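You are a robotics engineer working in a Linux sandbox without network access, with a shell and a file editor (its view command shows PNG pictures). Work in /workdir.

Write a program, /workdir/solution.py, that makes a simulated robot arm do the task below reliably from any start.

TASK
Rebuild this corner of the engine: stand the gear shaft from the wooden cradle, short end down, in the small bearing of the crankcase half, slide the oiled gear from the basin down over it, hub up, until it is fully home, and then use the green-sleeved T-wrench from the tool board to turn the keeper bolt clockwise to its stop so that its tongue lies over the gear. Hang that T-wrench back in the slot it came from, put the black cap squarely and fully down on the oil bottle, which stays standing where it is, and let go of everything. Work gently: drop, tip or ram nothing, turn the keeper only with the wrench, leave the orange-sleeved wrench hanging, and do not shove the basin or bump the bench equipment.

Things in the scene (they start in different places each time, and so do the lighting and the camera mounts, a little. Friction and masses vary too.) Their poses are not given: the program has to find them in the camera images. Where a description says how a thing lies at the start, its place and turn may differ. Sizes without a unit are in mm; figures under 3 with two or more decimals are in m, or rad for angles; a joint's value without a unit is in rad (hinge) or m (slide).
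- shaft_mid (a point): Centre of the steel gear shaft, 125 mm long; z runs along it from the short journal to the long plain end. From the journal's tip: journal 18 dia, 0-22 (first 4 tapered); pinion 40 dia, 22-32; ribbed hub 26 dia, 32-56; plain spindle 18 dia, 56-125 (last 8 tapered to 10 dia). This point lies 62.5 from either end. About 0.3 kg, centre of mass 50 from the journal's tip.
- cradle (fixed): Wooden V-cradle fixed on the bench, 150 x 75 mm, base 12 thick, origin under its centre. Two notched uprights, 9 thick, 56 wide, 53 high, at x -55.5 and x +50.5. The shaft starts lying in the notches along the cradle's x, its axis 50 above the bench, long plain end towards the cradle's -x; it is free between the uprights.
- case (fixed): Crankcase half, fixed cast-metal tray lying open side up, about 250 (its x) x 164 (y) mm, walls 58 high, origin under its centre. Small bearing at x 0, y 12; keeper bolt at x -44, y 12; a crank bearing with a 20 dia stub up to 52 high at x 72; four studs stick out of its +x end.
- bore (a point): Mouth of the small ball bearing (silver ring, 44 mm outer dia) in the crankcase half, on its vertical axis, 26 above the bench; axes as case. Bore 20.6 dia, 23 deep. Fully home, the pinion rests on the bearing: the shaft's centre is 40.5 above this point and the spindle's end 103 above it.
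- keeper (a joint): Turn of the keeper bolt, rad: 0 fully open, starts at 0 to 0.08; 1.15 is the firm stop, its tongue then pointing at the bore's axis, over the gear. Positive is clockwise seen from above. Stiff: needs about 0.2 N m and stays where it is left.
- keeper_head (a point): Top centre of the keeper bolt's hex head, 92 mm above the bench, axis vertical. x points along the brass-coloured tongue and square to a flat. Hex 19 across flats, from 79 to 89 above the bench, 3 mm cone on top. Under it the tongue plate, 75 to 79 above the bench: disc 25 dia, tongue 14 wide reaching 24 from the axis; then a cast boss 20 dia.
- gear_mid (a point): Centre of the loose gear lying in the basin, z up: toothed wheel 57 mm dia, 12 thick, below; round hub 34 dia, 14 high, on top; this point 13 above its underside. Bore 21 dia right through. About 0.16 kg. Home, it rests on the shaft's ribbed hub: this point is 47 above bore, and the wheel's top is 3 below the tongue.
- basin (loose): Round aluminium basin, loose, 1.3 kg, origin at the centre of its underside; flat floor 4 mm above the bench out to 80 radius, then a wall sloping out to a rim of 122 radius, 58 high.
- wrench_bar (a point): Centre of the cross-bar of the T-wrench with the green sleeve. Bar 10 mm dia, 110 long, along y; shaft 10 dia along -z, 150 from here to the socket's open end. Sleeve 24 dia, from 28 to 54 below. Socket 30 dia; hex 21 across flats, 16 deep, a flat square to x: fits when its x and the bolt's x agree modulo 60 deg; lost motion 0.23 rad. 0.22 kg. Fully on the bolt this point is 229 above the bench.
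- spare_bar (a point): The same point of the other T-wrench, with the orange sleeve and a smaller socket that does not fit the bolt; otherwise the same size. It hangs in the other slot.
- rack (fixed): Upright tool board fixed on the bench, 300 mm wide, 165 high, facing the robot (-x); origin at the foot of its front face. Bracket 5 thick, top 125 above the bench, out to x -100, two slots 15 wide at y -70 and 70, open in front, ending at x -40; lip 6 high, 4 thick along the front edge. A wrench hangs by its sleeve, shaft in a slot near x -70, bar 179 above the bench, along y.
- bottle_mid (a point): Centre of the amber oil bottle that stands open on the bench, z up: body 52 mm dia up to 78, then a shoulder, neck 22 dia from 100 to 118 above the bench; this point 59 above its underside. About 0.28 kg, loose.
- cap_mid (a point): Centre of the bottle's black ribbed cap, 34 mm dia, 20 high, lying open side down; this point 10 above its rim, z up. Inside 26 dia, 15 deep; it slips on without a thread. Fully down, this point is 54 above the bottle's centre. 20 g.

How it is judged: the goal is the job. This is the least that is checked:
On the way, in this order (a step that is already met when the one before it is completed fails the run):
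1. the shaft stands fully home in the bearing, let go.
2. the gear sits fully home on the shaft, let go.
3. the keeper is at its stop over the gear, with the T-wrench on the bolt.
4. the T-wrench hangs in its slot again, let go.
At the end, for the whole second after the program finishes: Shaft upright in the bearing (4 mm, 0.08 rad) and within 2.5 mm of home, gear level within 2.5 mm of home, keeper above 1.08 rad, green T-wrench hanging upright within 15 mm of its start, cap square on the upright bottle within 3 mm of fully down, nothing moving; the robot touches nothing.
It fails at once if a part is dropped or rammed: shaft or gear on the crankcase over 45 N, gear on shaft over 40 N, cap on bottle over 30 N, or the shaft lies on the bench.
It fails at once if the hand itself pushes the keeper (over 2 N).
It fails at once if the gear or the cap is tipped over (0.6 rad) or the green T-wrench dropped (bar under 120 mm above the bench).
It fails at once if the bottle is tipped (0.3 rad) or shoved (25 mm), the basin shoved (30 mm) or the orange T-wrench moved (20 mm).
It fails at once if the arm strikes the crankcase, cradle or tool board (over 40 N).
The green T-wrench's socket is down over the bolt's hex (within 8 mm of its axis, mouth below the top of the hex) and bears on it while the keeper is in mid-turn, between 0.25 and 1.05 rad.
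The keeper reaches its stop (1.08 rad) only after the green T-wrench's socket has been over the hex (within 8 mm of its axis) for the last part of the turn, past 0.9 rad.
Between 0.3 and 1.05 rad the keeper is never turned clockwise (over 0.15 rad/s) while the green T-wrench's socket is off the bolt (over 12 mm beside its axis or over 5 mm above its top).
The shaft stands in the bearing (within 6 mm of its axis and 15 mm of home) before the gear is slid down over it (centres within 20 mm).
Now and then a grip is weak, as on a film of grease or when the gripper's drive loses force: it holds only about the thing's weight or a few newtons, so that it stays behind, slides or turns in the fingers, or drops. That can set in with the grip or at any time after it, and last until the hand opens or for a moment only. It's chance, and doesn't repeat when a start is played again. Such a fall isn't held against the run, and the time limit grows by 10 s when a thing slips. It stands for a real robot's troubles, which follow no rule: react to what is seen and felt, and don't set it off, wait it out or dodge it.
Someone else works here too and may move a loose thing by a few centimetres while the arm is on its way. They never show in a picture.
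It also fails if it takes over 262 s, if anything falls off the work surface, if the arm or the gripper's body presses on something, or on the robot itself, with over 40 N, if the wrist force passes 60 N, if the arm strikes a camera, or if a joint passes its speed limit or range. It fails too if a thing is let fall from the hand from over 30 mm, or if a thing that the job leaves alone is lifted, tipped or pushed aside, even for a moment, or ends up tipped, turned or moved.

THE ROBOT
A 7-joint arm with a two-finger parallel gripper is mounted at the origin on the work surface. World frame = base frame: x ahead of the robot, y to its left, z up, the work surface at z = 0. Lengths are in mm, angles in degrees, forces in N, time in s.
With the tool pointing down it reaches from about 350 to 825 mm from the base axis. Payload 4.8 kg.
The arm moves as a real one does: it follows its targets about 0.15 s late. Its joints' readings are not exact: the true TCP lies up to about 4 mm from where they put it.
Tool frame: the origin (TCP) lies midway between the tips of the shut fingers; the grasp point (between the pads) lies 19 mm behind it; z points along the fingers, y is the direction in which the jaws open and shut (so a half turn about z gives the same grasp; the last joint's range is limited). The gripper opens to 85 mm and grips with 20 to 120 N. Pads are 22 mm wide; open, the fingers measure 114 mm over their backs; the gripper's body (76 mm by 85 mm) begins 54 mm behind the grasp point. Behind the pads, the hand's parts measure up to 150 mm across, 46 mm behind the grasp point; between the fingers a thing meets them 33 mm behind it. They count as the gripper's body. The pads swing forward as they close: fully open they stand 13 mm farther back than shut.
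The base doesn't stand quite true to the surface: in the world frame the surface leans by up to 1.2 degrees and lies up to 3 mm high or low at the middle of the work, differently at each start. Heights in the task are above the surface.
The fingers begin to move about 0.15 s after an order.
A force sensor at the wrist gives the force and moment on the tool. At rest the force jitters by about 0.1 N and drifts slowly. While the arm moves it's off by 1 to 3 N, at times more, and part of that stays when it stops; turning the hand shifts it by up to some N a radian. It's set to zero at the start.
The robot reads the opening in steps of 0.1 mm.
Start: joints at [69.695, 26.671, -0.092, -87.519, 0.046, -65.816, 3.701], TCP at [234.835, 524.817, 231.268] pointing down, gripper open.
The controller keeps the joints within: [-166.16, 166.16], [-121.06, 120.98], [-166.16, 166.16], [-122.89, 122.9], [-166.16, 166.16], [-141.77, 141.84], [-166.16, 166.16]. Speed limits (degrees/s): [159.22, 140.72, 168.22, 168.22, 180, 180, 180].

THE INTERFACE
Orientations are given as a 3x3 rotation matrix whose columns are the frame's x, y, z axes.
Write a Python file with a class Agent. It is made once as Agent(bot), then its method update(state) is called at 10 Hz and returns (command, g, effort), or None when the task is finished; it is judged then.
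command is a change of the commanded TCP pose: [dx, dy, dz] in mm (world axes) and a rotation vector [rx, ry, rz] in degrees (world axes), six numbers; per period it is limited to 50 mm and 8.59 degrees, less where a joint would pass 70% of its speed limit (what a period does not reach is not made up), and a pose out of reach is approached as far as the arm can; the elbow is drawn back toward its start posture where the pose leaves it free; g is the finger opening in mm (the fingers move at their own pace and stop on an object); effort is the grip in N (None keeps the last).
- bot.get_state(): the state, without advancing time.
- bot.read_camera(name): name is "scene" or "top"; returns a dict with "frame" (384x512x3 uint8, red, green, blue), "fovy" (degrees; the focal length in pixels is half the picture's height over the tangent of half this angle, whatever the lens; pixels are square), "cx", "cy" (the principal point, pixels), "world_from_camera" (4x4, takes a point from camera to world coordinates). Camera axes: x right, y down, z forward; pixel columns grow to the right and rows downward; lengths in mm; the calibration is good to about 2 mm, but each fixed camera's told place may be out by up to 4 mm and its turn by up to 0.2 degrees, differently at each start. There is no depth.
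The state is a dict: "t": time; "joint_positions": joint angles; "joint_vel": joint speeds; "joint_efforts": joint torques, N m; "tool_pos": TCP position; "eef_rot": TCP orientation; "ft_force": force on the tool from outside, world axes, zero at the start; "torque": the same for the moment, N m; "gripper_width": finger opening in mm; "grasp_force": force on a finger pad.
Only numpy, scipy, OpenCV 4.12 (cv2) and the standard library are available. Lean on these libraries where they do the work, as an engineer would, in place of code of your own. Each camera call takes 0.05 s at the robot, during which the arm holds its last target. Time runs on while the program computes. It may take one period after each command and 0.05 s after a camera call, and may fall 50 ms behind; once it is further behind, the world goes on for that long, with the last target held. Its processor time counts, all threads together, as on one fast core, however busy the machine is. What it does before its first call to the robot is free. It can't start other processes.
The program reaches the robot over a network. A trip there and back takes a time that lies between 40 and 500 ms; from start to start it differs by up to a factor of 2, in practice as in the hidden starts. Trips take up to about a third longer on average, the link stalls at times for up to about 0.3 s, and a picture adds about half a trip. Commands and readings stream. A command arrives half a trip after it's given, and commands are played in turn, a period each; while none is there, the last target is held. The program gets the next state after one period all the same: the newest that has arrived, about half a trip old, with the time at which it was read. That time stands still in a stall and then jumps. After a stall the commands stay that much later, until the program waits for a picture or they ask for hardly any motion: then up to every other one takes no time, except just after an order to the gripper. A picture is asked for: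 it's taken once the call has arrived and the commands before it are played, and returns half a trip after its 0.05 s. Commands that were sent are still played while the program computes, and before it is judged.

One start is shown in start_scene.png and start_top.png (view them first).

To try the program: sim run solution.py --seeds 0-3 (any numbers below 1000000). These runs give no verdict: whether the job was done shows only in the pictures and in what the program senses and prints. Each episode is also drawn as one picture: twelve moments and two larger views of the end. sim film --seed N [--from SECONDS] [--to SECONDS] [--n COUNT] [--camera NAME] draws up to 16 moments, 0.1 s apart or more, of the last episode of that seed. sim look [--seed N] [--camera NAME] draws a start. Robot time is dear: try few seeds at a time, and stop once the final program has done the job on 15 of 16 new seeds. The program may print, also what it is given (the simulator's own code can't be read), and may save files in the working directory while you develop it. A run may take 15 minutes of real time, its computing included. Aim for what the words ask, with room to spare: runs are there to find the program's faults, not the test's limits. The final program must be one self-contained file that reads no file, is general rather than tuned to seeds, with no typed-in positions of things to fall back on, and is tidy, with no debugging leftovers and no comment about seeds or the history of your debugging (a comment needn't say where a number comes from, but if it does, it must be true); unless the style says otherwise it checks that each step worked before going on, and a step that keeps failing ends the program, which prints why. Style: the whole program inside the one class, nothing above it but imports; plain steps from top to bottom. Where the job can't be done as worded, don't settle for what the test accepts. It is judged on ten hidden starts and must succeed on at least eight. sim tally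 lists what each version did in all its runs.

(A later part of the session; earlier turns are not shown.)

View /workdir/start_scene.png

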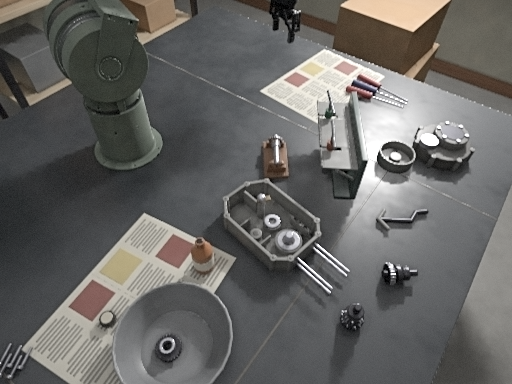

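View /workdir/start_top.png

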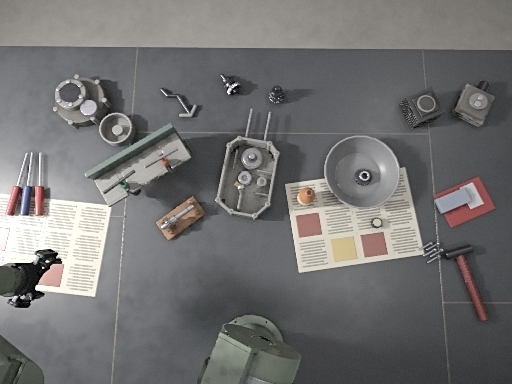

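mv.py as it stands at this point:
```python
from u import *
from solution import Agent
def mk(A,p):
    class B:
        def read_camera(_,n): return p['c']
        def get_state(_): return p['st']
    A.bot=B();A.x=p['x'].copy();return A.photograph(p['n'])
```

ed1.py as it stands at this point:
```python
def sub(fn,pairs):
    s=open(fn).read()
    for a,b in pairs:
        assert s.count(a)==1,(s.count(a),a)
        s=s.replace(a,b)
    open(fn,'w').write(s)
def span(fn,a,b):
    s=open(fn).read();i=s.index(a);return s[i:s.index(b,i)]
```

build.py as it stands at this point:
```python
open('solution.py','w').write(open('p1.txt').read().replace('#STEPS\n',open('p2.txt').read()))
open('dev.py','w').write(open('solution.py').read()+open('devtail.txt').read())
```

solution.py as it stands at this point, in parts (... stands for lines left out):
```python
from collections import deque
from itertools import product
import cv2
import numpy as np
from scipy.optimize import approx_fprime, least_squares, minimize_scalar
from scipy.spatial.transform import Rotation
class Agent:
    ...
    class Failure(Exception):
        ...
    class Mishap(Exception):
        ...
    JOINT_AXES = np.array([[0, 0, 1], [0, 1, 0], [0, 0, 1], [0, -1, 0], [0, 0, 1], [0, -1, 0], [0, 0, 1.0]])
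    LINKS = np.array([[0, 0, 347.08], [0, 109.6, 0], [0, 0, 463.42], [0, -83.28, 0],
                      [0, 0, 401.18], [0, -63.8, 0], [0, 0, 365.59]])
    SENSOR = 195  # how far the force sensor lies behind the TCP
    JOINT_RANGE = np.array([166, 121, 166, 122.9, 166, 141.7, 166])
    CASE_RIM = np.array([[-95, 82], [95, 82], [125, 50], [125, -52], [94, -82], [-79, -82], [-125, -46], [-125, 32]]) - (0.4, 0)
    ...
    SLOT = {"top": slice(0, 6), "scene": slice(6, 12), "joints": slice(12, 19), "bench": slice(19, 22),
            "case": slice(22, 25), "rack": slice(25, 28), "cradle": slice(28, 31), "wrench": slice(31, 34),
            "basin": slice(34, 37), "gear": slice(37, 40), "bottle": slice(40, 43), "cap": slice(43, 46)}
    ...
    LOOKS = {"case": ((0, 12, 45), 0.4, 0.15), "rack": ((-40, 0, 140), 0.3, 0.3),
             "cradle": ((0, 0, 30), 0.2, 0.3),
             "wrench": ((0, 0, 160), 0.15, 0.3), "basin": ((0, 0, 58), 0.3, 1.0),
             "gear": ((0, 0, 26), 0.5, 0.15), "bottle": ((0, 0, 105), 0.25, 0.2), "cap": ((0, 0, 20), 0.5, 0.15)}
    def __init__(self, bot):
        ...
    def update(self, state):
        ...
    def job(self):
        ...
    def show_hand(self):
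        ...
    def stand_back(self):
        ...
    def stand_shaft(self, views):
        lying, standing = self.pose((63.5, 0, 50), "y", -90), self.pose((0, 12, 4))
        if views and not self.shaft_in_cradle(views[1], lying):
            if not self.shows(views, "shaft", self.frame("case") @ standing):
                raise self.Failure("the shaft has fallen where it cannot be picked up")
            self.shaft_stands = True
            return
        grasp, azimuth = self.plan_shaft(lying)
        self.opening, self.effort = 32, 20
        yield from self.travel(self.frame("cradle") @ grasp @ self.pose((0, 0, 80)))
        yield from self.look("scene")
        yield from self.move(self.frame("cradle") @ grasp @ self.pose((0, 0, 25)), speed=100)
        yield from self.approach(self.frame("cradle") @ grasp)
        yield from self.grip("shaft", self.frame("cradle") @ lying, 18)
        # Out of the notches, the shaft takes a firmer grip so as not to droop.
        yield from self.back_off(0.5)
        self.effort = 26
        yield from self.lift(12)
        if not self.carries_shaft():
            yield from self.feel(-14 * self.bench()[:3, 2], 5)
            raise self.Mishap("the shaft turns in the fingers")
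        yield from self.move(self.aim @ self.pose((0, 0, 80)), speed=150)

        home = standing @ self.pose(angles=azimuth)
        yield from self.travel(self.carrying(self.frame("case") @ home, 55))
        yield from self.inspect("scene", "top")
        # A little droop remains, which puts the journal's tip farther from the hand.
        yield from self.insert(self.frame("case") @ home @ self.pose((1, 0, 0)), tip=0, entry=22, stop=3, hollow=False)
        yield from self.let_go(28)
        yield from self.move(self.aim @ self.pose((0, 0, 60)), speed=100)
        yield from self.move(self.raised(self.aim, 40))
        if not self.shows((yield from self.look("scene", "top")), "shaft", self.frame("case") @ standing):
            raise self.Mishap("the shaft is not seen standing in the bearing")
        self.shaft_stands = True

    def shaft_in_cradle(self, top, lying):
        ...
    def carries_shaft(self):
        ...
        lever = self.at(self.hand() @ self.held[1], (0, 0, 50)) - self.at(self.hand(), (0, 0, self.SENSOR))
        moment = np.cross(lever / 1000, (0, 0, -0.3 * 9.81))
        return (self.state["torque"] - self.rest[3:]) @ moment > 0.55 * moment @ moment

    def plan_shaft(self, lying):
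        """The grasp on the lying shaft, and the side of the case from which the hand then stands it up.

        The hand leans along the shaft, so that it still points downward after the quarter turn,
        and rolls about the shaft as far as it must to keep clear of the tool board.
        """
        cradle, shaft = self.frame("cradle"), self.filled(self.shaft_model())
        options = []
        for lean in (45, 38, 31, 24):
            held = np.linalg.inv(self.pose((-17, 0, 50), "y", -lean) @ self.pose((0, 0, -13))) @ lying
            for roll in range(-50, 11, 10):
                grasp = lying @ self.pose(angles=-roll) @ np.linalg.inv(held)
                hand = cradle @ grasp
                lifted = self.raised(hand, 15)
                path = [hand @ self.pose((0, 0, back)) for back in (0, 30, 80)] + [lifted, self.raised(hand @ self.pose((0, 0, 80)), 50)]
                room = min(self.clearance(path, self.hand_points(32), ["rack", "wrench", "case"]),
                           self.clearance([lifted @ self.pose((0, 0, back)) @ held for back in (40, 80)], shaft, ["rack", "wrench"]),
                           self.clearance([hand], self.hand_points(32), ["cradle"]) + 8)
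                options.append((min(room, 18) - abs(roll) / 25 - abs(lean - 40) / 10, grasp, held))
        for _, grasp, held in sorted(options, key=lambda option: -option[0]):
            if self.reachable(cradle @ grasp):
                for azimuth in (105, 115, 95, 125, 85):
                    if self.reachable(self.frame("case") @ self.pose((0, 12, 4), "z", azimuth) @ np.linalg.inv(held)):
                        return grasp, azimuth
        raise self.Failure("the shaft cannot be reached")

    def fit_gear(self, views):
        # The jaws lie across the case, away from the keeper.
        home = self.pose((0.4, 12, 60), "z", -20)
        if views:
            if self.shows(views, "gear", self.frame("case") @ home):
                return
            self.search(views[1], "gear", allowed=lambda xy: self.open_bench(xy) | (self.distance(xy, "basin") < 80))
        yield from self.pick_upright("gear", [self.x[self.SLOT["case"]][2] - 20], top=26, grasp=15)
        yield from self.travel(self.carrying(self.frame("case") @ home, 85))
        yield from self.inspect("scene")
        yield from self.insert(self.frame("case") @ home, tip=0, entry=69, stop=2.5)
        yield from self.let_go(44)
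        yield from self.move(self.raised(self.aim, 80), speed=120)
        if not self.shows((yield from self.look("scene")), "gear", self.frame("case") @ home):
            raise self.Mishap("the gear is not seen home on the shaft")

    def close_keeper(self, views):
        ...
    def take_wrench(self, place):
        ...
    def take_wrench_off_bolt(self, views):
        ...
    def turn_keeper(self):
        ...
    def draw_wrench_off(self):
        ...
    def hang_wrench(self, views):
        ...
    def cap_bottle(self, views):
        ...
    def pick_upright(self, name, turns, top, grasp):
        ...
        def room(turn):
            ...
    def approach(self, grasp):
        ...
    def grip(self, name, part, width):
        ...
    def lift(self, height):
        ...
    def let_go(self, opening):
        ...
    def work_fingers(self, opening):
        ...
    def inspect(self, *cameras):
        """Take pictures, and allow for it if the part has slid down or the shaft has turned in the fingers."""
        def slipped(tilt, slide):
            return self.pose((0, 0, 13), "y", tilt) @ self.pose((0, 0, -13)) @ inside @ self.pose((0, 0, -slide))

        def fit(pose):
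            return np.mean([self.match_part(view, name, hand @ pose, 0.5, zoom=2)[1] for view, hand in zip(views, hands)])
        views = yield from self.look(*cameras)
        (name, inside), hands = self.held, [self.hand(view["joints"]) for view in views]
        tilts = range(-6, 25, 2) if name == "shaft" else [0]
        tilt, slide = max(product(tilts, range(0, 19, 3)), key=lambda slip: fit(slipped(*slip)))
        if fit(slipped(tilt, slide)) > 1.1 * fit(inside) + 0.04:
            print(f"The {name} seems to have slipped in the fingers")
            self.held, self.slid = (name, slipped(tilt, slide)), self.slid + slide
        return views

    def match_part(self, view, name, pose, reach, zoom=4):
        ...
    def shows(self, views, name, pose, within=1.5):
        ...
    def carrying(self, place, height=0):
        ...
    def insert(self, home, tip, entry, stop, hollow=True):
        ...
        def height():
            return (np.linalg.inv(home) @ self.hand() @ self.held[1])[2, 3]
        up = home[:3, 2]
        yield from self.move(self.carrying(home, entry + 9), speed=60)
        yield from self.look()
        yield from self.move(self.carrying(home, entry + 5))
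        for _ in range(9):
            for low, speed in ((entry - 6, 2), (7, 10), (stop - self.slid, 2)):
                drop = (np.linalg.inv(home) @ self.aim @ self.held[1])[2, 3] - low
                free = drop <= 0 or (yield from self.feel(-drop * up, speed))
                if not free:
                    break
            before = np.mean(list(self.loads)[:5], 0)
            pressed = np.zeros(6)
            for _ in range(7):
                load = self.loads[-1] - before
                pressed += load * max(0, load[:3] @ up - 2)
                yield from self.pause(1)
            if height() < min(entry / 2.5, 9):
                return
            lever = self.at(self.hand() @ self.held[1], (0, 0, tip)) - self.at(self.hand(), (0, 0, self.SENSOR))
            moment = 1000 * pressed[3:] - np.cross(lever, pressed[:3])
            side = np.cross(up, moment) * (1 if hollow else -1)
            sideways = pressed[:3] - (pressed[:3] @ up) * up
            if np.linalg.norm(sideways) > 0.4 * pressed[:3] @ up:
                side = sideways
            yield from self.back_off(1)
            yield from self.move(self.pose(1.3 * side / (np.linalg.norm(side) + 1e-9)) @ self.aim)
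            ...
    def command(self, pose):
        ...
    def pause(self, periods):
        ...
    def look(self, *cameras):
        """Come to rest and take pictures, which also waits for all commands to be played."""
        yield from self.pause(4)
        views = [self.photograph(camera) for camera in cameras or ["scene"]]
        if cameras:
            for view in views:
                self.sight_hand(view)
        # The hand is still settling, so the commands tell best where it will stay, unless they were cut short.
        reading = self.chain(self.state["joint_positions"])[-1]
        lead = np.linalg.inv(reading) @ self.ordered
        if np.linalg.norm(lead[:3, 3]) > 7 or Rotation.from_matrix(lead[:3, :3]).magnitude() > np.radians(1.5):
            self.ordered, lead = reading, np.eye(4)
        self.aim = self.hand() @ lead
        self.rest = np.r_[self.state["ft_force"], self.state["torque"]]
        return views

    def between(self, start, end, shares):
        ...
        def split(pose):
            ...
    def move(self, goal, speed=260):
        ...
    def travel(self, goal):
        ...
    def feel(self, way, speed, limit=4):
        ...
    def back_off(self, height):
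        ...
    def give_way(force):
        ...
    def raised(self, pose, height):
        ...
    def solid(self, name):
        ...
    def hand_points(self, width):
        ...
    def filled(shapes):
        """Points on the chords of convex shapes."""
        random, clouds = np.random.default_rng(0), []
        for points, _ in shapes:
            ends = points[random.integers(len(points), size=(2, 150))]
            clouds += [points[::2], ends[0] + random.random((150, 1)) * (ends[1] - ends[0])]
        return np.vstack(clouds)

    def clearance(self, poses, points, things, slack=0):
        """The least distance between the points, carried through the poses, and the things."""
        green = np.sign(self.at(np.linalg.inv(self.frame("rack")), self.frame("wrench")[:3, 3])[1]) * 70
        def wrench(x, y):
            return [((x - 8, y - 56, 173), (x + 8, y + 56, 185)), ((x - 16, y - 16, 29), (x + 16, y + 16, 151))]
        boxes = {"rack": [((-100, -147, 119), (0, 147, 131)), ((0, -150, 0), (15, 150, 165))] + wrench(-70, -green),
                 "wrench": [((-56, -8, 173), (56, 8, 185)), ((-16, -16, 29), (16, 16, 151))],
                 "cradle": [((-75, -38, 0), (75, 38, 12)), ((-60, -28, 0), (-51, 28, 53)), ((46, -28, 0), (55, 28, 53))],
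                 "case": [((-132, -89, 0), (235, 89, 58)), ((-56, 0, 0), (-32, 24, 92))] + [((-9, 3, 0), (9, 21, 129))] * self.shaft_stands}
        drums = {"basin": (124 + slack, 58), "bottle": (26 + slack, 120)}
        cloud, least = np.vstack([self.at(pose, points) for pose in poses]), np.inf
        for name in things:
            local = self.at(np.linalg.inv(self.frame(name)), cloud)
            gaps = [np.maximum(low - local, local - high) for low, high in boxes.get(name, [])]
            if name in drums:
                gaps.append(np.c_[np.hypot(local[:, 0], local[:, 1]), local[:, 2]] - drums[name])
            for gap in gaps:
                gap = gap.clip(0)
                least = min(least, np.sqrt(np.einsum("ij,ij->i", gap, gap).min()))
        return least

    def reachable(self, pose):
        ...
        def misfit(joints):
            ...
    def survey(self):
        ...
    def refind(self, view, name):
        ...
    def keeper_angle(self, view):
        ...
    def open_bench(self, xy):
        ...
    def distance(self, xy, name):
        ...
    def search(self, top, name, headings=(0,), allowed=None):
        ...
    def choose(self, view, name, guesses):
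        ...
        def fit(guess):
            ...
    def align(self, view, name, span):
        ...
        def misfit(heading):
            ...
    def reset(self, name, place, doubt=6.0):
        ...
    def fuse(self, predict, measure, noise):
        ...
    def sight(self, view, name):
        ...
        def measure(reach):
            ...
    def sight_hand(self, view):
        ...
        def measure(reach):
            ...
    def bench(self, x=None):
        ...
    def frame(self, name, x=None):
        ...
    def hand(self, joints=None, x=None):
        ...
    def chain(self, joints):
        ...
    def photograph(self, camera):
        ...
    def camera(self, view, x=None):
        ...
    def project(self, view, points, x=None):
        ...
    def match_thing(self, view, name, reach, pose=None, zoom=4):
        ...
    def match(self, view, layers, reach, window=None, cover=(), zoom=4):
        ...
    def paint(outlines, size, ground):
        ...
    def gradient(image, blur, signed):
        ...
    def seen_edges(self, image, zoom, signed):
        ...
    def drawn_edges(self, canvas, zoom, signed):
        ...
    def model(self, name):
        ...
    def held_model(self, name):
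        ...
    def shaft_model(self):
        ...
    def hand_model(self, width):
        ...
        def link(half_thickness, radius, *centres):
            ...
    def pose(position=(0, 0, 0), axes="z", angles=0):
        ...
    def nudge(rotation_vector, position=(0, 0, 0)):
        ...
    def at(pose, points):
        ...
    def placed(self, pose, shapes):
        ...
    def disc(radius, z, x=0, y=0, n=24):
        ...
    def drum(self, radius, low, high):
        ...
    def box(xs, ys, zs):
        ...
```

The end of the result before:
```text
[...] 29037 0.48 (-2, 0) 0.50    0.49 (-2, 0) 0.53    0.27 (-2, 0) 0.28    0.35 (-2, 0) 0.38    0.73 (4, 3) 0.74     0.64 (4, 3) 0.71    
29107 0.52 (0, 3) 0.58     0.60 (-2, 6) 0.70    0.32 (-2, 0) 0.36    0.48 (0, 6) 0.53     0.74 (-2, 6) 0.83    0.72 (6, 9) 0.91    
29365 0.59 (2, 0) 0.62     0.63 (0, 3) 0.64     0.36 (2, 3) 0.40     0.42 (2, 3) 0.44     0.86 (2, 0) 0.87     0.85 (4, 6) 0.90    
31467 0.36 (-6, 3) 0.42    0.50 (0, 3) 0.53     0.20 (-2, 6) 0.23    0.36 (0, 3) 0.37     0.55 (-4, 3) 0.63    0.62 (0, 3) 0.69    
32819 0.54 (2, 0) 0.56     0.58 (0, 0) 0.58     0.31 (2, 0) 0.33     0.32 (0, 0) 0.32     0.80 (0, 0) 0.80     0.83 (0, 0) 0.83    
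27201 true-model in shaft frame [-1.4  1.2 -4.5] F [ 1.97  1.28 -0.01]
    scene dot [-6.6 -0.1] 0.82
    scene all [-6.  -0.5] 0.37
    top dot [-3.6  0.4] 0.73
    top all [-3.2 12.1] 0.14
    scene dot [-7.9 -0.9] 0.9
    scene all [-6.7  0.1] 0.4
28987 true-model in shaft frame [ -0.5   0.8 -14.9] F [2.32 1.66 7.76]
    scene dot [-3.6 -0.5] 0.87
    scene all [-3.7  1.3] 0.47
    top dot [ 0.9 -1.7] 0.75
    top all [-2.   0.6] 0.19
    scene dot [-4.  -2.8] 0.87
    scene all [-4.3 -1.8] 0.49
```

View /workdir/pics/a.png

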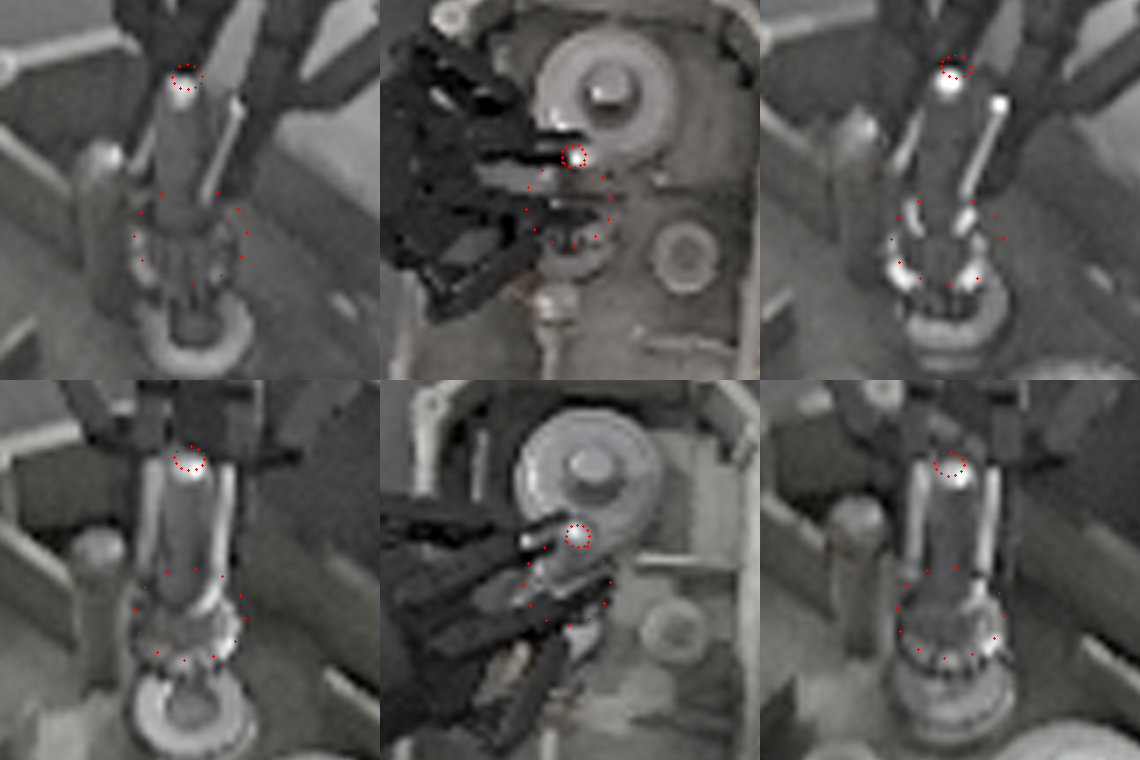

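```bash
cd /workdir && cat > t22.py <<'E'
from mv import *
import glob
cv2.setNumThreads(1)
class Bot:
    def __init__(s,d): s.d=d
    def read_camera(s,n): return s.d[n][0]
    def get_state(s): return s.d['st']
X={}
for k in range(16):
    d=load(k);A=Agent(Bot(d));A.survey();X[f's{k}']=A.x.copy()
for f in sorted(glob.glob('data/r*.pics')): X[f[6:11]]=rd(f)[3]['x']
pickle.dump((X,d['st']['joint_positions']),open('data/X.pkl','wb'))
E
python3 t22.py; cat > t23.py <<'E'
from mv import *
X,q0=pickle.load(open('data/X.pkl','rb'));A=Agent(None);A.start_joints=q0
ly=A.pose((63.5,0,50),'y',-90);P=A.hand_points(28);AZ=(-135,-120,-105,-90,85,95,105,115,125,135,145)
print(AZ)
for k,x in X.items():
    A.x=x;g,az=A.plan_shaft(ly);held=np.linalg.inv(g)@ly;lean=round(np.degrees(np.arcsin(held[2,2])))
    H=[A.frame('case')@A.pose((0,12,4),'z',a)@np.linalg.inv(held) for a in AZ]
    print(k.ljust(5),x[22:31].round(),lean,az,'far',[round(A.clearance([h,h@A.pose((0,0,60))],P,['rack','wrench','bottle'])) for h in H],'case',[round(A.clearance([h],P,['case'])) for h in H])
E
python3 t23.py
```

```text
(-135, -120, -105, -90, 85, 95, 105, 115, 125, 135, 145)
s0    [534.  65. -12. 626. 334.  24. 355. 305. 125.] 38 115 far [89, 93, 93, 88, 0, 4, 6, 10, 21, 33, 45] case [0, 0, 3, 5, 4, 4, 3, 1, 0, 0, 0]
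s1    [475. -20.  11. 602. 327.  31. 453. 187. 103.] 38 105 far [99, 90, 100, 122, 83, 97, 114, 126, 137, 150, 162] case [0, 0, 3, 5, 4, 4, 3, 1, 0, 0, 0]
s2    [505. -97.   2. 614. 395.  22. 332. 359. 139.] 38 105 far [72, 76, 92, 98, 120, 147, 171, 187, 179, 167, 154] case [0, 0, 3, 5, 4, 4, 3, 1, 0, 0, 0]
s3    [521. -33. -11. 686. 301.  13. 480. 184. 124.] 38 105 far [82, 64, 61, 49, 43, 60, 64, 77, 96, 106, 117] case [0, 0, 3, 5, 4, 4, 3, 1, 0, 0, 0]
s4    [503. -57. -10. 686. 153.   9. 434. 359. 128.] 38 105 far [41, 36, 30, 23, 20, 30, 40, 52, 64, 76, 86] case [0, 0, 3, 5, 4, 4, 3, 1, 0, 0, 0]
s5    [472.  -7.  -5. 653. 324.  19. 507. 243. 107.] 31 105 far [57, 39, 37, 52, 91, 112, 124, 136, 150, 163, 159] case [0, 3, 4, 4, 2, 0, 0, 0, 0, 0, 0]
s6    [474.   1.  -6. 639. 284.   7. 459. 256. 135.] 31 105 far [29, 19, 17, 24, 51, 63, 76, 90, 101, 110, 117] case [3, 5, 4, 5, 0, 0, 0, 0, 0, 0, 1]
s7    [549.  18.   7. 595. 346.  25. 414. 221. 103.] 38 105 far [125, 129, 133, 129, 14, 34, 31, 41, 49, 59, 71] case [0, 0, 3, 5, 4, 4, 3, 1, 0, 0, 0]
s8    [486.   2.  -3. 666. 209.  14. 458. 362. 124.] 31 105 far [23, 10, 12, 24, 67, 80, 94, 101, 103, 104, 107] case [3, 5, 4, 5, 0, 0, 0, 0, 0, 0, 1]
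s9    [566.   8.   7. 634. 356.  40. 478. 241.  93.] 38 105 far [67, 71, 86, 92, 57, 65, 78, 94, 108, 119, 131] case [0, 0, 3, 5, 4, 4, 3, 1, 0, 0, 0]
s10   [560.  -2.  -9. 662. 243.  30. 384. 321. 116.] 38 115 far [97, 93, 89, 86, 0, 10, 15, 25, 35, 47, 59] case [0, 0, 3, 5, 4, 4, 3, 1, 0, 0, 0]
s11   [501. -87. -12. 668. 206.  22. 439. 301. 130.] 31 105 far [26, 37, 48, 66, 59, 77, 95, 107, 121, 127, 114] case [0, 3, 4, 4, 2, 0, 0, 0, 0, 0, 0]
s12   [528.  94.  -8. 584. 405.  38. 468. 298. 131.] 24 125 far [88, 63, 75, 118, 0, 19, 38, 59, 73, 87, 101] case [0, 3, 4, 4, 1, 0, 0, 0, 0, 0, 0]
s13   [537. -77.  -6. 677. 294.  20. 513. 298. 136.] 24 105 far [38, 71, 93, 114, 111, 125, 110, 96, 84, 64, 43] case [4, 4, 4, 6, 0, 0, 0, 0, 0, 0, 0]
s14   [ 481. -104.    9.  668.  320.   20.  476.  339.  129.] 31 105 far [18, 31, 36, 57, 138, 137, 135, 132, 123, 110, 96] case [3, 5, 4, 5, 0, 0, 0, 0, 0, 0, 1]
s15   [532.  48. -11. 623. 333.  34. 477. 273. 121.] 31 125 far [67, 67, 91, 109, 17, 27, 43, 61, 73, 86, 100] case [0, 3, 4, 4, 2, 0, 0, 0, 0, 0, 0]
26048 [474.   1.  -6. 639. 284.   7. 459. 256. 135.] 31 105 far [28, 19, 17, 24, 51, 63, 76, 90, 101, 110, 117] case [3, 5, 4, 5, 0, 0, 0, 0, 0, 0, 1]
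26612 [ 514. -115.    2.  689.  176.   15.  468.  321.  143.] 24 105 far [10, 3, 17, 30, 60, 80, 93, 107, 121, 130, 127] case [0, 1, 4, 4, 4, 1, 0, 0, 0, 0, 0]
27201 [536. -62.  -7. 629. 303.  25. 426. 239. 119.] 38 105 far [153, 149, 168, 175, 27, 46, 62, 66, 80, 99, 109] case [0, 0, 3, 5, 4, 4, 3, 1, 0, 0, 0]
28212 [475.  80.  -5. 667. 273.  11. 394. 331. 143.] 38 105 far [105, 102, 99, 89, 36, 45, 56, 68, 80, 93, 100] case [0, 0, 3, 5, 4, 4, 3, 1, 0, 0, 0]
28361 [525. -89.   9. 670. 209.  11. 402. 387. 128.] 38 105 far [49, 38, 37, 46, 37, 51, 57, 70, 80, 94, 105] case [0, 0, 3, 5, 4, 4, 3, 1, 0, 0, 0]
28429 [472.  -7.  -5. 653. 324.  19. 507. 243. 107.] 31 105 far [57, 39, 37, 52, 91, 112, 124, 136, 150, 163, 159] case [0, 3, 4, 4, 2, 0, 0, 0, 0, 0, 0]
28987 [543. -86.  -2. 588. 186.  10. 398. 304. 129.] 24 125 far [50, 70, 91, 90, 0, 0, 0, 2, 4, 10, 24] case [0, 3, 4, 4, 1, 0, 0, 0, 0, 0, 0]
29037 [534.  65. -12. 626. 334.  24. 354. 305. 125.] 38 115 far [89, 93, 93, 88, 0, 4, 6, 10, 21, 33, 45] case [0, 0, 3, 5, 4, 4, 3, 1, 0, 0, 0]
29107 [579.  65.   1. 617. 366.  28. 485. 319. 132.] 38 115 far [59, 61, 80, 94, 20, 30, 42, 54, 66, 76, 83] case [4, 4, 4, 6, 0, 0, 0, 0, 1, 4, 4]
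29365 [ 481. -104.    9.  668.  320.   20.  476.  339.  129.] 31 105 far [18, 31, 36, 57, 138, 137, 135, 132, 123, 110, 96] case [3, 5, 4, 5, 0, 0, 0, 0, 0, 0, 1]
31467 [462.  18. -11. 695. 300.  17. 457. 309. 128.] 38 105 far [76, 67, 58, 51, 86, 98, 113, 130, 142, 153, 159] case [0, 0, 3, 5, 4, 4, 3, 1, 0, 0, 0]
32301 [537. -77.  -6. 677. 294.  20. 513. 298. 136.] 24 105 far [38, 71, 93, 114, 111, 125, 110, 96, 84, 64, 43] case [4, 4, 4, 6, 0, 0, 0, 0, 0, 0, 0]
32819 [528. -48. -10. 645. 314.  12. 488. 161. 123.] 38 105 far [39, 44, 52, 59, 37, 59, 66, 72, 87, 104, 105] case [0, 2, 4, 4, 4, 3, 1, 0, 0, 0, 0]
```

```bash
cd /workdir && sed -i 's/^    H=\[A.frame/    held=np.linalg.inv(A.pose((-17,0,50),"y",-lean)@A.pose((0,0,-13)))@ly\n    H=[A.frame/; s/^AZ=.*//; s/AZ=(-135.*)/AZ=(-135,-120,-105,-90,85,95,105,115,125,135,145,160,180)/' t23.py; python3 t23.py
```

```text
(-135, -120, -105, -90, 85, 95, 105, 115, 125, 135, 145, 160, 180)
s0    [534.  65. -12. 626. 334.  24. 355. 305. 125.] 38 115 far [89, 93, 93, 88, 0, 4, 6, 10, 21, 33, 45, 62, 77] case [0, 0, 3, 5, 4, 4, 3, 1, 0, 0, 0, 0, 6]
s1    [475. -20.  11. 602. 327.  31. 453. 187. 103.] 38 105 far [99, 90, 100, 122, 83, 97, 114, 126, 137, 150, 162, 174, 154] case [0, 0, 3, 5, 4, 4, 3, 1, 0, 0, 0, 0, 6]
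s2    [505. -97.   2. 614. 395.  22. 332. 359. 139.] 38 105 far [72, 76, 92, 98, 120, 147, 171, 187, 179, 167, 154, 136, 107] case [0, 0, 3, 5, 4, 4, 3, 1, 0, 0, 0, 0, 6]
s3    [521. -33. -11. 686. 301.  13. 480. 184. 124.] 38 105 far [82, 64, 61, 49, 43, 60, 64, 77, 96, 106, 117, 136, 135] case [0, 0, 3, 5, 4, 4, 3, 1, 0, 0, 0, 0, 6]
s4    [503. -57. -10. 686. 153.   9. 434. 359. 128.] 38 105 far [41, 36, 30, 23, 20, 30, 40, 52, 64, 76, 86, 92, 92] case [0, 0, 3, 5, 4, 4, 3, 1, 0, 0, 0, 0, 6]
s5    [472.  -7.  -5. 653. 324.  19. 507. 243. 107.] 31 105 far [73, 58, 43, 34, 52, 73, 91, 112, 124, 136, 150, 163, 141] case [0, 0, 3, 5, 4, 4, 2, 0, 0, 0, 0, 0, 4]
s6    [474.   1.  -6. 639. 284.   7. 459. 256. 135.] 31 105 far [62, 40, 29, 19, 14, 21, 39, 51, 63, 76, 90, 106, 117] case [0, 0, 3, 5, 4, 4, 2, 0, 0, 0, 0, 0, 4]
s7    [549.  18.   7. 595. 346.  25. 414. 221. 103.] 38 105 far [125, 129, 133, 129, 14, 34, 31, 41, 49, 59, 71, 90, 109] case [0, 0, 3, 5, 4, 4, 3, 1, 0, 0, 0, 0, 6]
s8    [486.   2.  -3. 666. 209.  14. 458. 362. 124.] 31 105 far [49, 31, 23, 10, 22, 36, 55, 67, 80, 94, 101, 104, 104] case [0, 0, 3, 5, 4, 4, 2, 0, 0, 0, 0, 0, 4]
s9    [566.   8.   7. 634. 356.  40. 478. 241.  93.] 38 105 far [67, 71, 86, 92, 57, 65, 78, 94, 108, 119, 131, 130, 102] case [0, 0, 3, 5, 4, 4, 3, 1, 0, 0, 0, 0, 6]
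s10   [560.  -2.  -9. 662. 243.  30. 384. 321. 116.] 38 115 far [97, 93, 89, 86, 0, 10, 15, 25, 35, 47, 59, 77, 87] case [0, 0, 3, 5, 4, 4, 3, 1, 0, 0, 0, 0, 6]
s11   [501. -87. -12. 668. 206.  22. 439. 301. 130.] 31 105 far [41, 27, 32, 46, 21, 44, 59, 77, 95, 107, 121, 120, 95] case [0, 0, 3, 5, 4, 4, 2, 0, 0, 0, 0, 0, 4]
s12   [528.  94.  -8. 584. 405.  38. 468. 298. 131.] 24 125 far [121, 103, 67, 67, 0, 0, 0, 19, 38, 59, 73, 95, 113] case [0, 0, 2, 5, 4, 4, 1, 0, 0, 0, 0, 0, 1]
s13   [537. -77.  -6. 677. 294.  20. 513. 298. 136.] 24 105 far [3, 11, 26, 48, 13, 50, 70, 88, 111, 125, 110, 90, 53] case [0, 0, 2, 5, 4, 4, 1, 0, 0, 0, 0, 0, 1]
s14   [ 481. -104.    9.  668.  320.   20.  476.  339.  129.] 31 105 far [34, 24, 18, 31, 142, 142, 140, 138, 137, 135, 132, 116, 90] case [0, 0, 3, 5, 4, 4, 2, 0, 0, 0, 0, 0, 4]
s15   [532.  48. -11. 623. 333.  34. 477. 273. 121.] 31 125 far [101, 71, 64, 81, 0, 0, 17, 27, 43, 61, 73, 94, 107] case [0, 0, 3, 5, 4, 4, 2, 0, 0, 0, 0, 0, 4]
26048 [474.   1.  -6. 639. 284.   7. 459. 256. 135.] 31 105 far [62, 40, 28, 19, 14, 21, 39, 51, 63, 76, 90, 106, 117] case [0, 0, 3, 5, 4, 4, 2, 0, 0, 0, 0, 0, 4]
26612 [ 514. -115.    2.  689.  176.   15.  468.  321.  143.] 24 105 far [25, 5, 7, 25, 40, 60, 80, 93, 107, 121, 130, 120, 92] case [0, 0, 2, 5, 4, 4, 1, 0, 0, 0, 0, 0, 1]
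27201 [536. -62.  -7. 629. 303.  25. 426. 239. 119.] 38 105 far [153, 149, 168, 175, 27, 46, 62, 66, 80, 99, 109, 126, 151] case [0, 0, 3, 5, 4, 4, 3, 1, 0, 0, 0, 0, 6]
28212 [475.  80.  -5. 667. 273.  11. 394. 331. 143.] 38 105 far [105, 102, 99, 89, 36, 45, 56, 68, 80, 93, 100, 103, 108] case [0, 0, 3, 5, 4, 4, 3, 1, 0, 0, 0, 0, 6]
28361 [525. -89.   9. 670. 209.  11. 402. 387. 128.] 38 105 far [49, 38, 37, 46, 37, 51, 57, 70, 80, 94, 105, 110, 86] case [0, 0, 3, 5, 4, 4, 3, 1, 0, 0, 0, 0, 6]
28429 [472.  -7.  -5. 653. 324.  19. 507. 243. 107.] 31 105 far [73, 58, 43, 34, 52, 73, 91, 112, 124, 136, 150, 163, 141] case [0, 0, 3, 5, 4, 4, 2, 0, 0, 0, 0, 0, 4]
28987 [543. -86.  -2. 588. 186.  10. 398. 304. 129.] 24 125 far [22, 38, 65, 87, 0, 0, 0, 0, 0, 2, 4, 16, 45] case [0, 0, 2, 5, 4, 4, 1, 0, 0, 0, 0, 0, 1]
29037 [534.  65. -12. 626. 334.  24. 354. 305. 125.] 38 115 far [89, 93, 93, 88, 0, 4, 6, 10, 21, 33, 45, 62, 77] case [0, 0, 3, 5, 4, 4, 3, 1, 0, 0, 0, 0, 6]
29107 [579.  65.   1. 617. 366.  28. 485. 319. 132.] 38 115 far [53, 43, 49, 58, 0, 5, 12, 19, 20, 30, 42, 61, 79] case [0, 0, 3, 5, 4, 4, 3, 1, 0, 0, 0, 0, 6]
29365 [ 481. -104.    9.  668.  320.   20.  476.  339.  129.] 31 105 far [34, 24, 18, 31, 143, 142, 140, 138, 137, 135, 132, 116, 90] case [0, 0, 3, 5, 4, 4, 2, 0, 0, 0, 0, 0, 4]
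31467 [462.  18. -11. 695. 300.  17. 457. 309. 128.] 38 105 far [76, 67, 58, 51, 86, 98, 113, 130, 142, 153, 159, 154, 132] case [0, 0, 3, 5, 4, 4, 3, 1, 0, 0, 0, 0, 6]
32301 [537. -77.  -6. 677. 294.  20. 513. 298. 136.] 24 105 far [3, 11, 26, 48, 13, 50, 70, 88, 111, 125, 110, 90, 53] case [0, 0, 2, 5, 4, 4, 1, 0, 0, 0, 0, 0, 1]
32819 [528. -48. -10. 645. 314.  12. 488. 161. 123.] 38 105 far [44, 39, 48, 52, 26, 37, 59, 66, 72, 87, 104, 100, 76] case [0, 0, 3, 5, 4, 4, 3, 1, 0, 0, 0, 0, 6]
```

```bash
cd /workdir && cat > t24.py <<'E'
from mv import *
A=Agent(None);P=rd('data/r28987.pics');A.x=P[-1]['x'];L=rd('data/r28987.log');H=A.hand_points(17)
R=np.linalg.inv(A.frame('rack'))
for l in L[-14:]:
    F=l['ft_force']-l['rest'][:3];T=(l['torque']-l['rest'][3:])*1000;h=l['hand']
    print(round(l['t'],1),h[:3,3],round(A.clearance([h],H,['rack']),1),(h[:3,:3].T@F).round(1),(h[:3,:3].T@T).round())
pts=A.at(R@h,H);d=np.linalg.norm(np.maximum((-100,-147,119)-pts,pts-(0,147,131)).clip(0),axis=1);i=d.argsort()[:5];print(H[i],pts[i],d[i])
print('corner in hand',A.at(np.linalg.inv(R@h),[(-100,-147,131),(-100,-150,131),(-100,-150,125)]))
A.x=P[-1]['x']
def keeper(h,pts):
    q=A.at(np.linalg.inv(A.frame('case'))@h,pts)-(-44,12,0);r=np.hypot(q[:,0],q[:,1])
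    d=[np.linalg.norm((np.c_[r,q[:,2]]-c).clip(0),axis=1).min() for c in ((11,89),(6,92),(12.5,79))]
    t=q@A.pose(angles=63)[:3,:3];d.append(np.linalg.norm(np.maximum((0,-8,0)-t,t-(24,8,79)).clip(0),axis=1).min());return round(min(d),1)
ly=A.pose((63.5,0,50),'y',-90)
for w in (28,23):
  pts=np.vstack([A.filled([(p,0)]*6) for p,_ in A.hand_model(w)])
  for lean in (45,38,31,24):
    held=np.linalg.inv(A.pose((-17,0,50),"y",-lean)@A.pose((0,0,-13)))@ly
    print(w,lean,[keeper(A.frame('case')@A.pose((0,12,6),'z',a)@np.linalg.inv(held),pts) for a in (-120,-105,-90,85,95,105,115,125,135,145,160,180)])
E
python3 t24.py
```

```text
36.4 [548.56 -80.29 100.22] 2.3 [0.2 0.1 1.5] [  34. -104.   21.]
36.5 [548.54 -80.35 100.04] 2.4 [-0.   0.2  1.6] [  50. -119.    8.]
36.6 [548.51 -80.41  99.83] 2.4 [-0.1  0.1  1.8] [  25. -125.   16.]
36.7 [548.43 -80.53  99.67] 2.5 [-0.  -0.1  1.8] [  -1. -119.    2.]
36.8 [548.44 -80.55  99.57] 2.5 [-0.1 -0.   1.9] [ -26. -121.   -5.]
36.9 [548.36 -80.69  99.43] 2.7 [-0.2 -0.3  2.2] [ -58. -143.   -7.]
37.0 [548.35 -80.77  99.35] 2.7 [-0.  -0.4  2.3] [ -90. -144.  -20.]
37.1 [548.3  -80.87  99.25] 2.8 [-0.1 -0.7  2.6] [-147. -153.  -29.]
37.2 [548.26 -80.99  99.16] 2.9 [ 0.1 -1.   2.6] [-194. -167.  -45.]
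37.3 [548.21 -81.1   99.06] 3.0 [-0.3 -1.2  2.6] [-261. -180.  -80.]
37.4 [548.15 -81.29  98.99] 3.2 [-0.1 -1.1  2.8] [-252. -156.  -73.]
37.5 [548.81 -81.    98.5 ] 2.7 [0.2 1.3 3. ] [ 287. -202.   89.]
37.6 [549.18 -80.88  97.56] 1.8 [-0.3  1.2  3.4] [ 272. -178.   86.]
37.7 [549.26 -81.17  96.95] 1.3 [-6.1  1.7  5.3] [292. 295. -80.]
[[  7.5  -39.   109.2 ]
 [  7.5  -42.   111.  ]
 [  7.5  -38.05 108.26]
 [ 11.5  -59.81  95.06]
 [  7.5  -30.   111.  ]] [[ -88.7  -147.82  132.05]
 [ -86.57 -145.15  132.79]
 [ -89.25 -148.97  131.67]
 [ -65.16 -150.25  122.66]
 [ -97.65 -149.75  132.78]] [1.34 1.79 2.08 3.25 3.28]
corner in hand [[ 10.53 -28.88 113.42]
 [  9.4  -27.73 110.89]
 [ 14.88 -27.73 108.45]]
28 45 [np.float64(3.4), np.float64(4.4), np.float64(4.4), np.float64(4.6), np.float64(4.4), np.float64(4.4), np.float64(3.3), np.float64(4.2), np.float64(6.2), np.float64(7.4), np.float64(10.4), np.float64(15.7)]
28 38 [np.float64(2.5), np.float64(4.4), np.float64(4.4), np.float64(4.5), np.float64(4.4), np.float64(4.4), np.float64(2.6), np.float64(2.6), np.float64(3.1), np.float64(4.2), np.float64(7.0), np.float64(13.0)]
28 31 [np.float64(1.0), np.float64(4.4), np.float64(4.4), np.float64(4.4), np.float64(4.5), np.float64(4.4), np.float64(1.9), np.float64(0.9), np.float64(0.3), np.float64(0.8), np.float64(3.5), np.float64(9.3)]
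28 24 [np.float64(0.1), np.float64(4.2), np.float64(4.4), np.float64(4.3), np.float64(4.5), np.float64(4.4), np.float64(1.8), np.float64(0.0), np.float64(0.0), np.float64(0.0), np.float64(0.0), np.float64(5.0)]
23 45 [np.float64(5.3), np.float64(6.9), np.float64(6.9), np.float64(7.0), np.float64(6.8), np.float64(6.9), np.float64(5.4), np.float64(5.5), np.float64(6.9), np.float64(7.6), np.float64(10.1), np.float64(15.1)]
23 38 [np.float64(4.2), np.float64(6.8), np.float64(6.9), np.float64(6.9), np.float64(6.9), np.float64(6.9), np.float64(4.8), np.float64(4.0), np.float64(3.8), np.float64(4.2), np.float64(6.8), np.float64(11.7)]
23 31 [np.float64(3.1), np.float64(6.7), np.float64(6.9), np.float64(6.8), np.float64(6.9), np.float64(6.9), np.float64(4.3), np.float64(2.0), np.float64(0.6), np.float64(0.8), np.float64(3.5), np.float64(8.4)]
23 24 [np.float64(0.5), np.float64(6.6), np.float64(6.9), np.float64(6.7), np.float64(6.9), np.float64(6.9), np.float64(4.1), np.float64(0.0), np.float64(0.0), np.float64(0.0), np.float64(0.0), np.float64(3.7)]
```

```bash
cd /workdir && cat > ed8.py <<'E'
from ed1 import *
f='p2.txt'
sub(f,[
(span(f,'''        The hand leans along the shaft, so''',"    def fit_gear"),'''        The hand leans along the shaft, so that it still points downward after the quarter turn.
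        Lean, roll about the shaft and side are chosen together for the room they leave.
        """
        cradle, case, shaft = self.frame("cradle"), self.frame("case"), self.filled(self.shaft_model())
        wide, narrow = self.hand_points(32), self.hand_points(23)
        options = []
        for lean in (45, 38, 31, 24):
            held = np.linalg.inv(self.pose((-17, 0, 50), "y", -lean) @ self.pose((0, 0, -13))) @ lying
            grasps, sides = [], []
            for roll in range(-50, 11, 10):
                grasp = lying @ self.pose(angles=-roll) @ np.linalg.inv(held)
                hand = cradle @ grasp
                lifted = self.raised(hand, 15)
                path = [hand @ self.pose((0, 0, back)) for back in (0, 30, 80)] + [lifted, self.raised(hand @ self.pose((0, 0, 80)), 50)]
                room = min(self.clearance(path, wide, ["rack", "wrench", "case"]),
                           self.clearance([lifted @ self.pose((0, 0, back)) @ held for back in (40, 80)], shaft, ["rack", "wrench"]),
                           self.clearance([hand], wide, ["cradle"]) + 8)
                grasps.append((room, roll, grasp))
            for azimuth in (85, 95, 105, 115, 125, 135, 145, -80, -95, -110):
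                hand = case @ self.pose((0, 12, 6), "z", azimuth) @ np.linalg.inv(held)
                path = [self.raised(start, height) for start in (hand, hand @ self.pose((0, 0, 60))) for height in (0, 30, 60)]
                # The bearing itself locates the hand beside the keeper, so less room will do there.
                room = min(self.clearance(path, narrow, ["rack", "wrench", "bottle"]), 3 * self.clearance([hand], narrow, ["case"]))
                sides.append((room, azimuth, hand))
            for (room, roll, grasp), (side_room, azimuth, hand) in product(grasps, sides):
                if min(room, side_room) > 5:
                    awkward = abs(roll) / 25 + abs(lean - 40) / 10 + abs(azimuth - 105) / 30
                    options.append((min(room, side_room, 18) - awkward, grasp, azimuth, hand))
        for _, grasp, azimuth, hand in sorted(options, key=lambda option: -option[0]):
            if self.reachable(hand) and self.reachable(cradle @ grasp):
                return grasp, azimuth
        raise self.Failure("there is no room to stand the shaft up")

'''),
("self.let_go(28)","self.let_go(23)"),
('''        yield from self.pick_upright("gear", [self.x[self.SLOT["case"]][2] - 20], top=26, grasp=15)
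''','''        turns = self.x[self.SLOT["case"]][2] - 20 + np.array([0, 30, -30, 60, -60, 90])
        yield from self.pick_upright("gear", turns, top=26, grasp=15)
'''),
('''((-100, -147, 119), (0, 147, 131))''','''((-100, -150, 119), (0, 150, 131))'''),
('''[((-132, -89, 0), (235, 89, 58)), ((-56, 0, 0), (-32, 24, 92))] + [((-9, 3, 0), (9, 21, 129))] * self.shaft_stands}
        drums = {"basin": (124 + slack, 58), "bottle": (26 + slack, 120)}
''','''[((-132, -89, 0), (235, 89, 58))]}
        keeper = [(-44, 12, 6, 92), (-44, 12, 11, 89), (-44, 12, 12.5, 79), (-36, 27, 10, 79)]
        drums = {"basin": [(0, 0, 124 + slack, 58)], "bottle": [(0, 0, 26 + slack, 120)],
                 "case": keeper + [(0, 12, 9, 129)] * self.shaft_stands}
'''),
('''            if name in drums:
                gaps.append(np.c_[np.hypot(local[:, 0], local[:, 1]), local[:, 2]] - drums[name])
''','''            for x, y, radius, height in drums.get(name, []):
                gaps.append(np.c_[np.hypot(local[:, 0] - x, local[:, 1] - y) - radius, local[:, 2] - height])
'''),
(span(f,'        tilts = range(-6',"        return views\n\n    def match_part"),'''        # Sliding is the simpler explanation; a droop is believed only if it fits clearly better still.
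        slip, slides = (0, 0), range(0, 19, 3)
        for tilts in [[0]] + [range(4, 25, 2)] * (name == "shaft"):
            best = max(product(tilts, slides), key=lambda guess: fit(slipped(*guess)))
            if fit(slipped(*best)) > 1.1 * fit(slipped(*slip)) + 0.04:
                slip = best
        if any(slip):
            print(f"The {name} seems to have slipped in the fingers")
            self.held, self.slid = (name, slipped(*slip)), self.slid + slip[1]
'''),
("self.feel(-drop * up, speed))","self.feel(-drop * up, speed, limit=5.5))"),
('''            if np.linalg.norm(sideways) > 0.4 * pressed[:3] @ up:
                side = sideways
            yield from self.back_off(1)
            yield from self.move(self.pose(1.3 * side''','''            on_taper = np.linalg.norm(sideways) > 0.4 * pressed[:3] @ up
            if on_taper:
                side = sideways
            yield from self.back_off(1)
            yield from self.move(self.pose((1.3 if hollow or on_taper else 2.2) * side'''),
])
E
python3 ed8.py; python3 build.py; cat > t23.py <<'E'
from mv import *
import time
from scipy.spatial.transform import Rotation as Ro
X,q0=pickle.load(open('data/X.pkl','rb'));A=Agent(None);A.start_joints=q0
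ly=A.pose((63.5,0,50),'y',-90);P=A.hand_points(23)
for k,x in X.items():
    A.x=x;t=time.process_time()
    try:g,az=A.plan_shaft(ly)
    except A.Failure: print(k,'FAIL');continue
    t=time.process_time()-t;held=np.linalg.inv(g)@ly;lean=round(np.degrees(np.arcsin(held[2,2])))
    held=np.linalg.inv(A.pose((-17,0,50),"y",-lean)@A.pose((0,0,-13)))@ly
    h=A.frame('case')@A.pose((0,12,6),'z',az)@np.linalg.inv(held);G=A.frame('cradle')@g
    print(k.ljust(5),'%.1fs'%t,lean,'roll',Ro.from_matrix(g[:3,:3]).as_euler('XYZ',degrees=True)[0].round(),az,'far',round(A.clearance([h],P,['rack','wrench','bottle'])),'case',round(A.clearance([h],P,['case']),1),'grasp',round(A.clearance([G],A.hand_points(32),['rack','wrench','case'])),round(A.clearance([G],A.hand_points(32),['cradle'])))
E
OMP_NUM_THREADS=1 python3 t23.py
```

```text
s0    1.7s 45 roll -0.0 125 far 22 case 7.7 grasp 53 12
s1    1.7s 38 roll -0.0 105 far 115 case 7.3 grasp 56 15
s2    1.7s 38 roll -0.0 105 far 177 case 7.3 grasp 83 15
s3    1.8s 38 roll -0.0 105 far 88 case 7.3 grasp 42 15
s4    1.7s 38 roll -0.0 105 far 41 case 7.3 grasp 42 15
s5    1.7s 31 roll -20.0 105 far 104 case 7.1 grasp 27 13
s6    1.8s 31 roll -30.0 105 far 42 case 7.1 grasp 21 11
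s7    1.6s 38 roll -0.0 105 far 46 case 7.3 grasp 62 15
s8    1.6s 31 roll -30.0 105 far 56 case 7.1 grasp 18 11
s9    1.6s 38 roll -0.0 105 far 89 case 7.3 grasp 71 15
s10   1.7s 45 roll -0.0 105 far 20 case 7.3 grasp 42 12
s11   1.8s 31 roll -20.0 105 far 74 case 7.1 grasp 17 13
s12   1.9s 38 roll -20.0 115 far 43 case 7.6 grasp 11 9
s13   1.9s 24 roll -40.0 105 far 93 case 6.9 grasp 18 12
s14   1.7s 31 roll -30.0 105 far 141 case 7.1 grasp 28 11
s15   2.0s 38 roll -20.0 115 far 42 case 7.6 grasp 16 9
26048 1.8s 31 roll -30.0 105 far 42 case 7.1 grasp 21 11
26612 1.8s 24 roll -10.0 105 far 80 case 6.9 grasp 23 18
27201 1.7s 38 roll -0.0 105 far 73 case 7.3 grasp 42 15
28212 1.8s 38 roll -0.0 105 far 57 case 7.3 grasp 56 15
28361 1.8s 38 roll -0.0 105 far 57 case 7.3 grasp 51 15
28429 1.8s 31 roll -20.0 105 far 104 case 7.1 grasp 27 13
28987 6.1s 24 roll -20.0 -80 far 89 case 7.0 grasp 7 16
29037 1.8s 45 roll -0.0 125 far 22 case 7.7 grasp 53 12
29107 4.2s 38 roll -40.0 115 far 18 case 7.6 grasp 7 4
29365 1.9s 31 roll -30.0 105 far 141 case 7.1 grasp 28 11
31467 1.8s 38 roll -0.0 105 far 121 case 7.3 grasp 39 15
32301 2.0s 24 roll -40.0 105 far 93 case 6.9 grasp 18 12
32819 1.9s 38 roll -10.0 105 far 63 case 7.3 grasp 17 12
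```

```bash
cd /workdir && python3 - <<'E'
from ed1 import *
sub('p2.txt',[("clouds += [points[::2], ","clouds += [points, "),("if min(room, side_room) > 5:","if min(room, side_room) > 2:")])
E
python3 build.py; cat cap.py; cat > plan_only.txt <<'E'
_Full = Agent
class Agent(_Full):
    def job(s):
        import pickle
        s.start_joints = s.state["joint_positions"]; s.survey()
        pickle.dump(s.x, open('/workdir/data/y%d.pkl' % abs(int(s.scene['pose'][0, 3] * 100)), 'wb'))
        print('ok', abs(int(s.scene['pose'][0, 3] * 100)))
        return; yield
E
cat solution.py plan_only.txt > dev2.py; sim run dev2.py --seeds 200-229 | grep -v 'drawn\|peaks\|printed' | paste - - 
```

```text
import numpy as np, pickle, time, os, glob
class Agent:
    def __init__(s,bot):
        s.bot=bot
    def update(s,st):
        d={'st':st}
        for n in ('top','scene'):
            d[n]=[]
            for i in range(2):
                d[n].append(s.bot.read_camera(n))
        k=len(glob.glob('/workdir/data/s*.pkl'))
        pickle.dump(d,open('/workdir/data/s%d.pkl'%k,'wb'))
        return None
seed 200: ran (3.43 s, 1.4 s of it while the program computed)	    ok 84441
seed 201: ran (3.45 s, 1.42 s of it while the program computed)	    ok 88076
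seed 202: ran (3.51 s, 1.39 s of it while the program computed)	    ok 85291
seed 203: ran (3.48 s, 1.42 s of it while the program computed)	    ok 85915
seed 204: ran (3.58 s, 1.44 s of it while the program computed)	    ok 86201
seed 205: ran (3.64 s, 1.75 s of it while the program computed)	    ok 84557
seed 206: ran (3.49 s, 1.38 s of it while the program computed)	    ok 85291
seed 207: ran (3.72 s, 1.56 s of it while the program computed)	    ok 89041
seed 208: ran (3.5 s, 1.57 s of it while the program computed)	    ok 89337
seed 209: ran (3.6 s, 1.41 s of it while the program computed)	    ok 87380
seed 210: ran (3.53 s, 1.45 s of it while the program computed)	    ok 87125
seed 211: ran (3.4 s, 1.5 s of it while the program computed)	    ok 88664
seed 212: ran (3.43 s, 1.38 s of it while the program computed)	    ok 86785
seed 213: ran (3.42 s, 1.4 s of it while the program computed)	    ok 87675
seed 214: ran (3.55 s, 1.34 s of it while the program computed)	    ok 87801
seed 215: ran (3.64 s, 1.49 s of it while the program computed)	    ok 88964
seed 216: ran (3.38 s, 1.48 s of it while the program computed)	    ok 88247
seed 217: ran (3.33 s, 1.46 s of it while the program computed)	    ok 89132
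seed 218: ran (3.57 s, 1.38 s of it while the program computed)	    ok 86799
seed 219: ran (3.58 s, 1.48 s of it while the program computed)	    ok 88547
seed 220: ran (3.53 s, 1.53 s of it while the program computed)	    ok 84429
seed 221: ran (3.36 s, 1.43 s of it while the program computed)	    ok 88902
seed 222: ran (3.33 s, 1.42 s of it while the program computed)	    ok 90028
seed 223: ran (3.63 s, 1.38 s of it while the program computed)	    ok 86439
seed 224: ran (3.19 s, 1.26 s of it while the program computed)	    ok 87904
seed 225: ran (3.6 s, 1.59 s of it while the program computed)	    ok 88708
seed 226: ran (3.61 s, 1.52 s of it while the program computed)	    ok 90147
seed 227: ran (3.48 s, 1.34 s of it while the program computed)	    ok 87900
seed 228: ran (3.68 s, 1.46 s of it while the program computed)	    ok 88872
seed 229: ran (3.44 s, 1.41 s of it while the program computed)	    ok 89480
30 run
```

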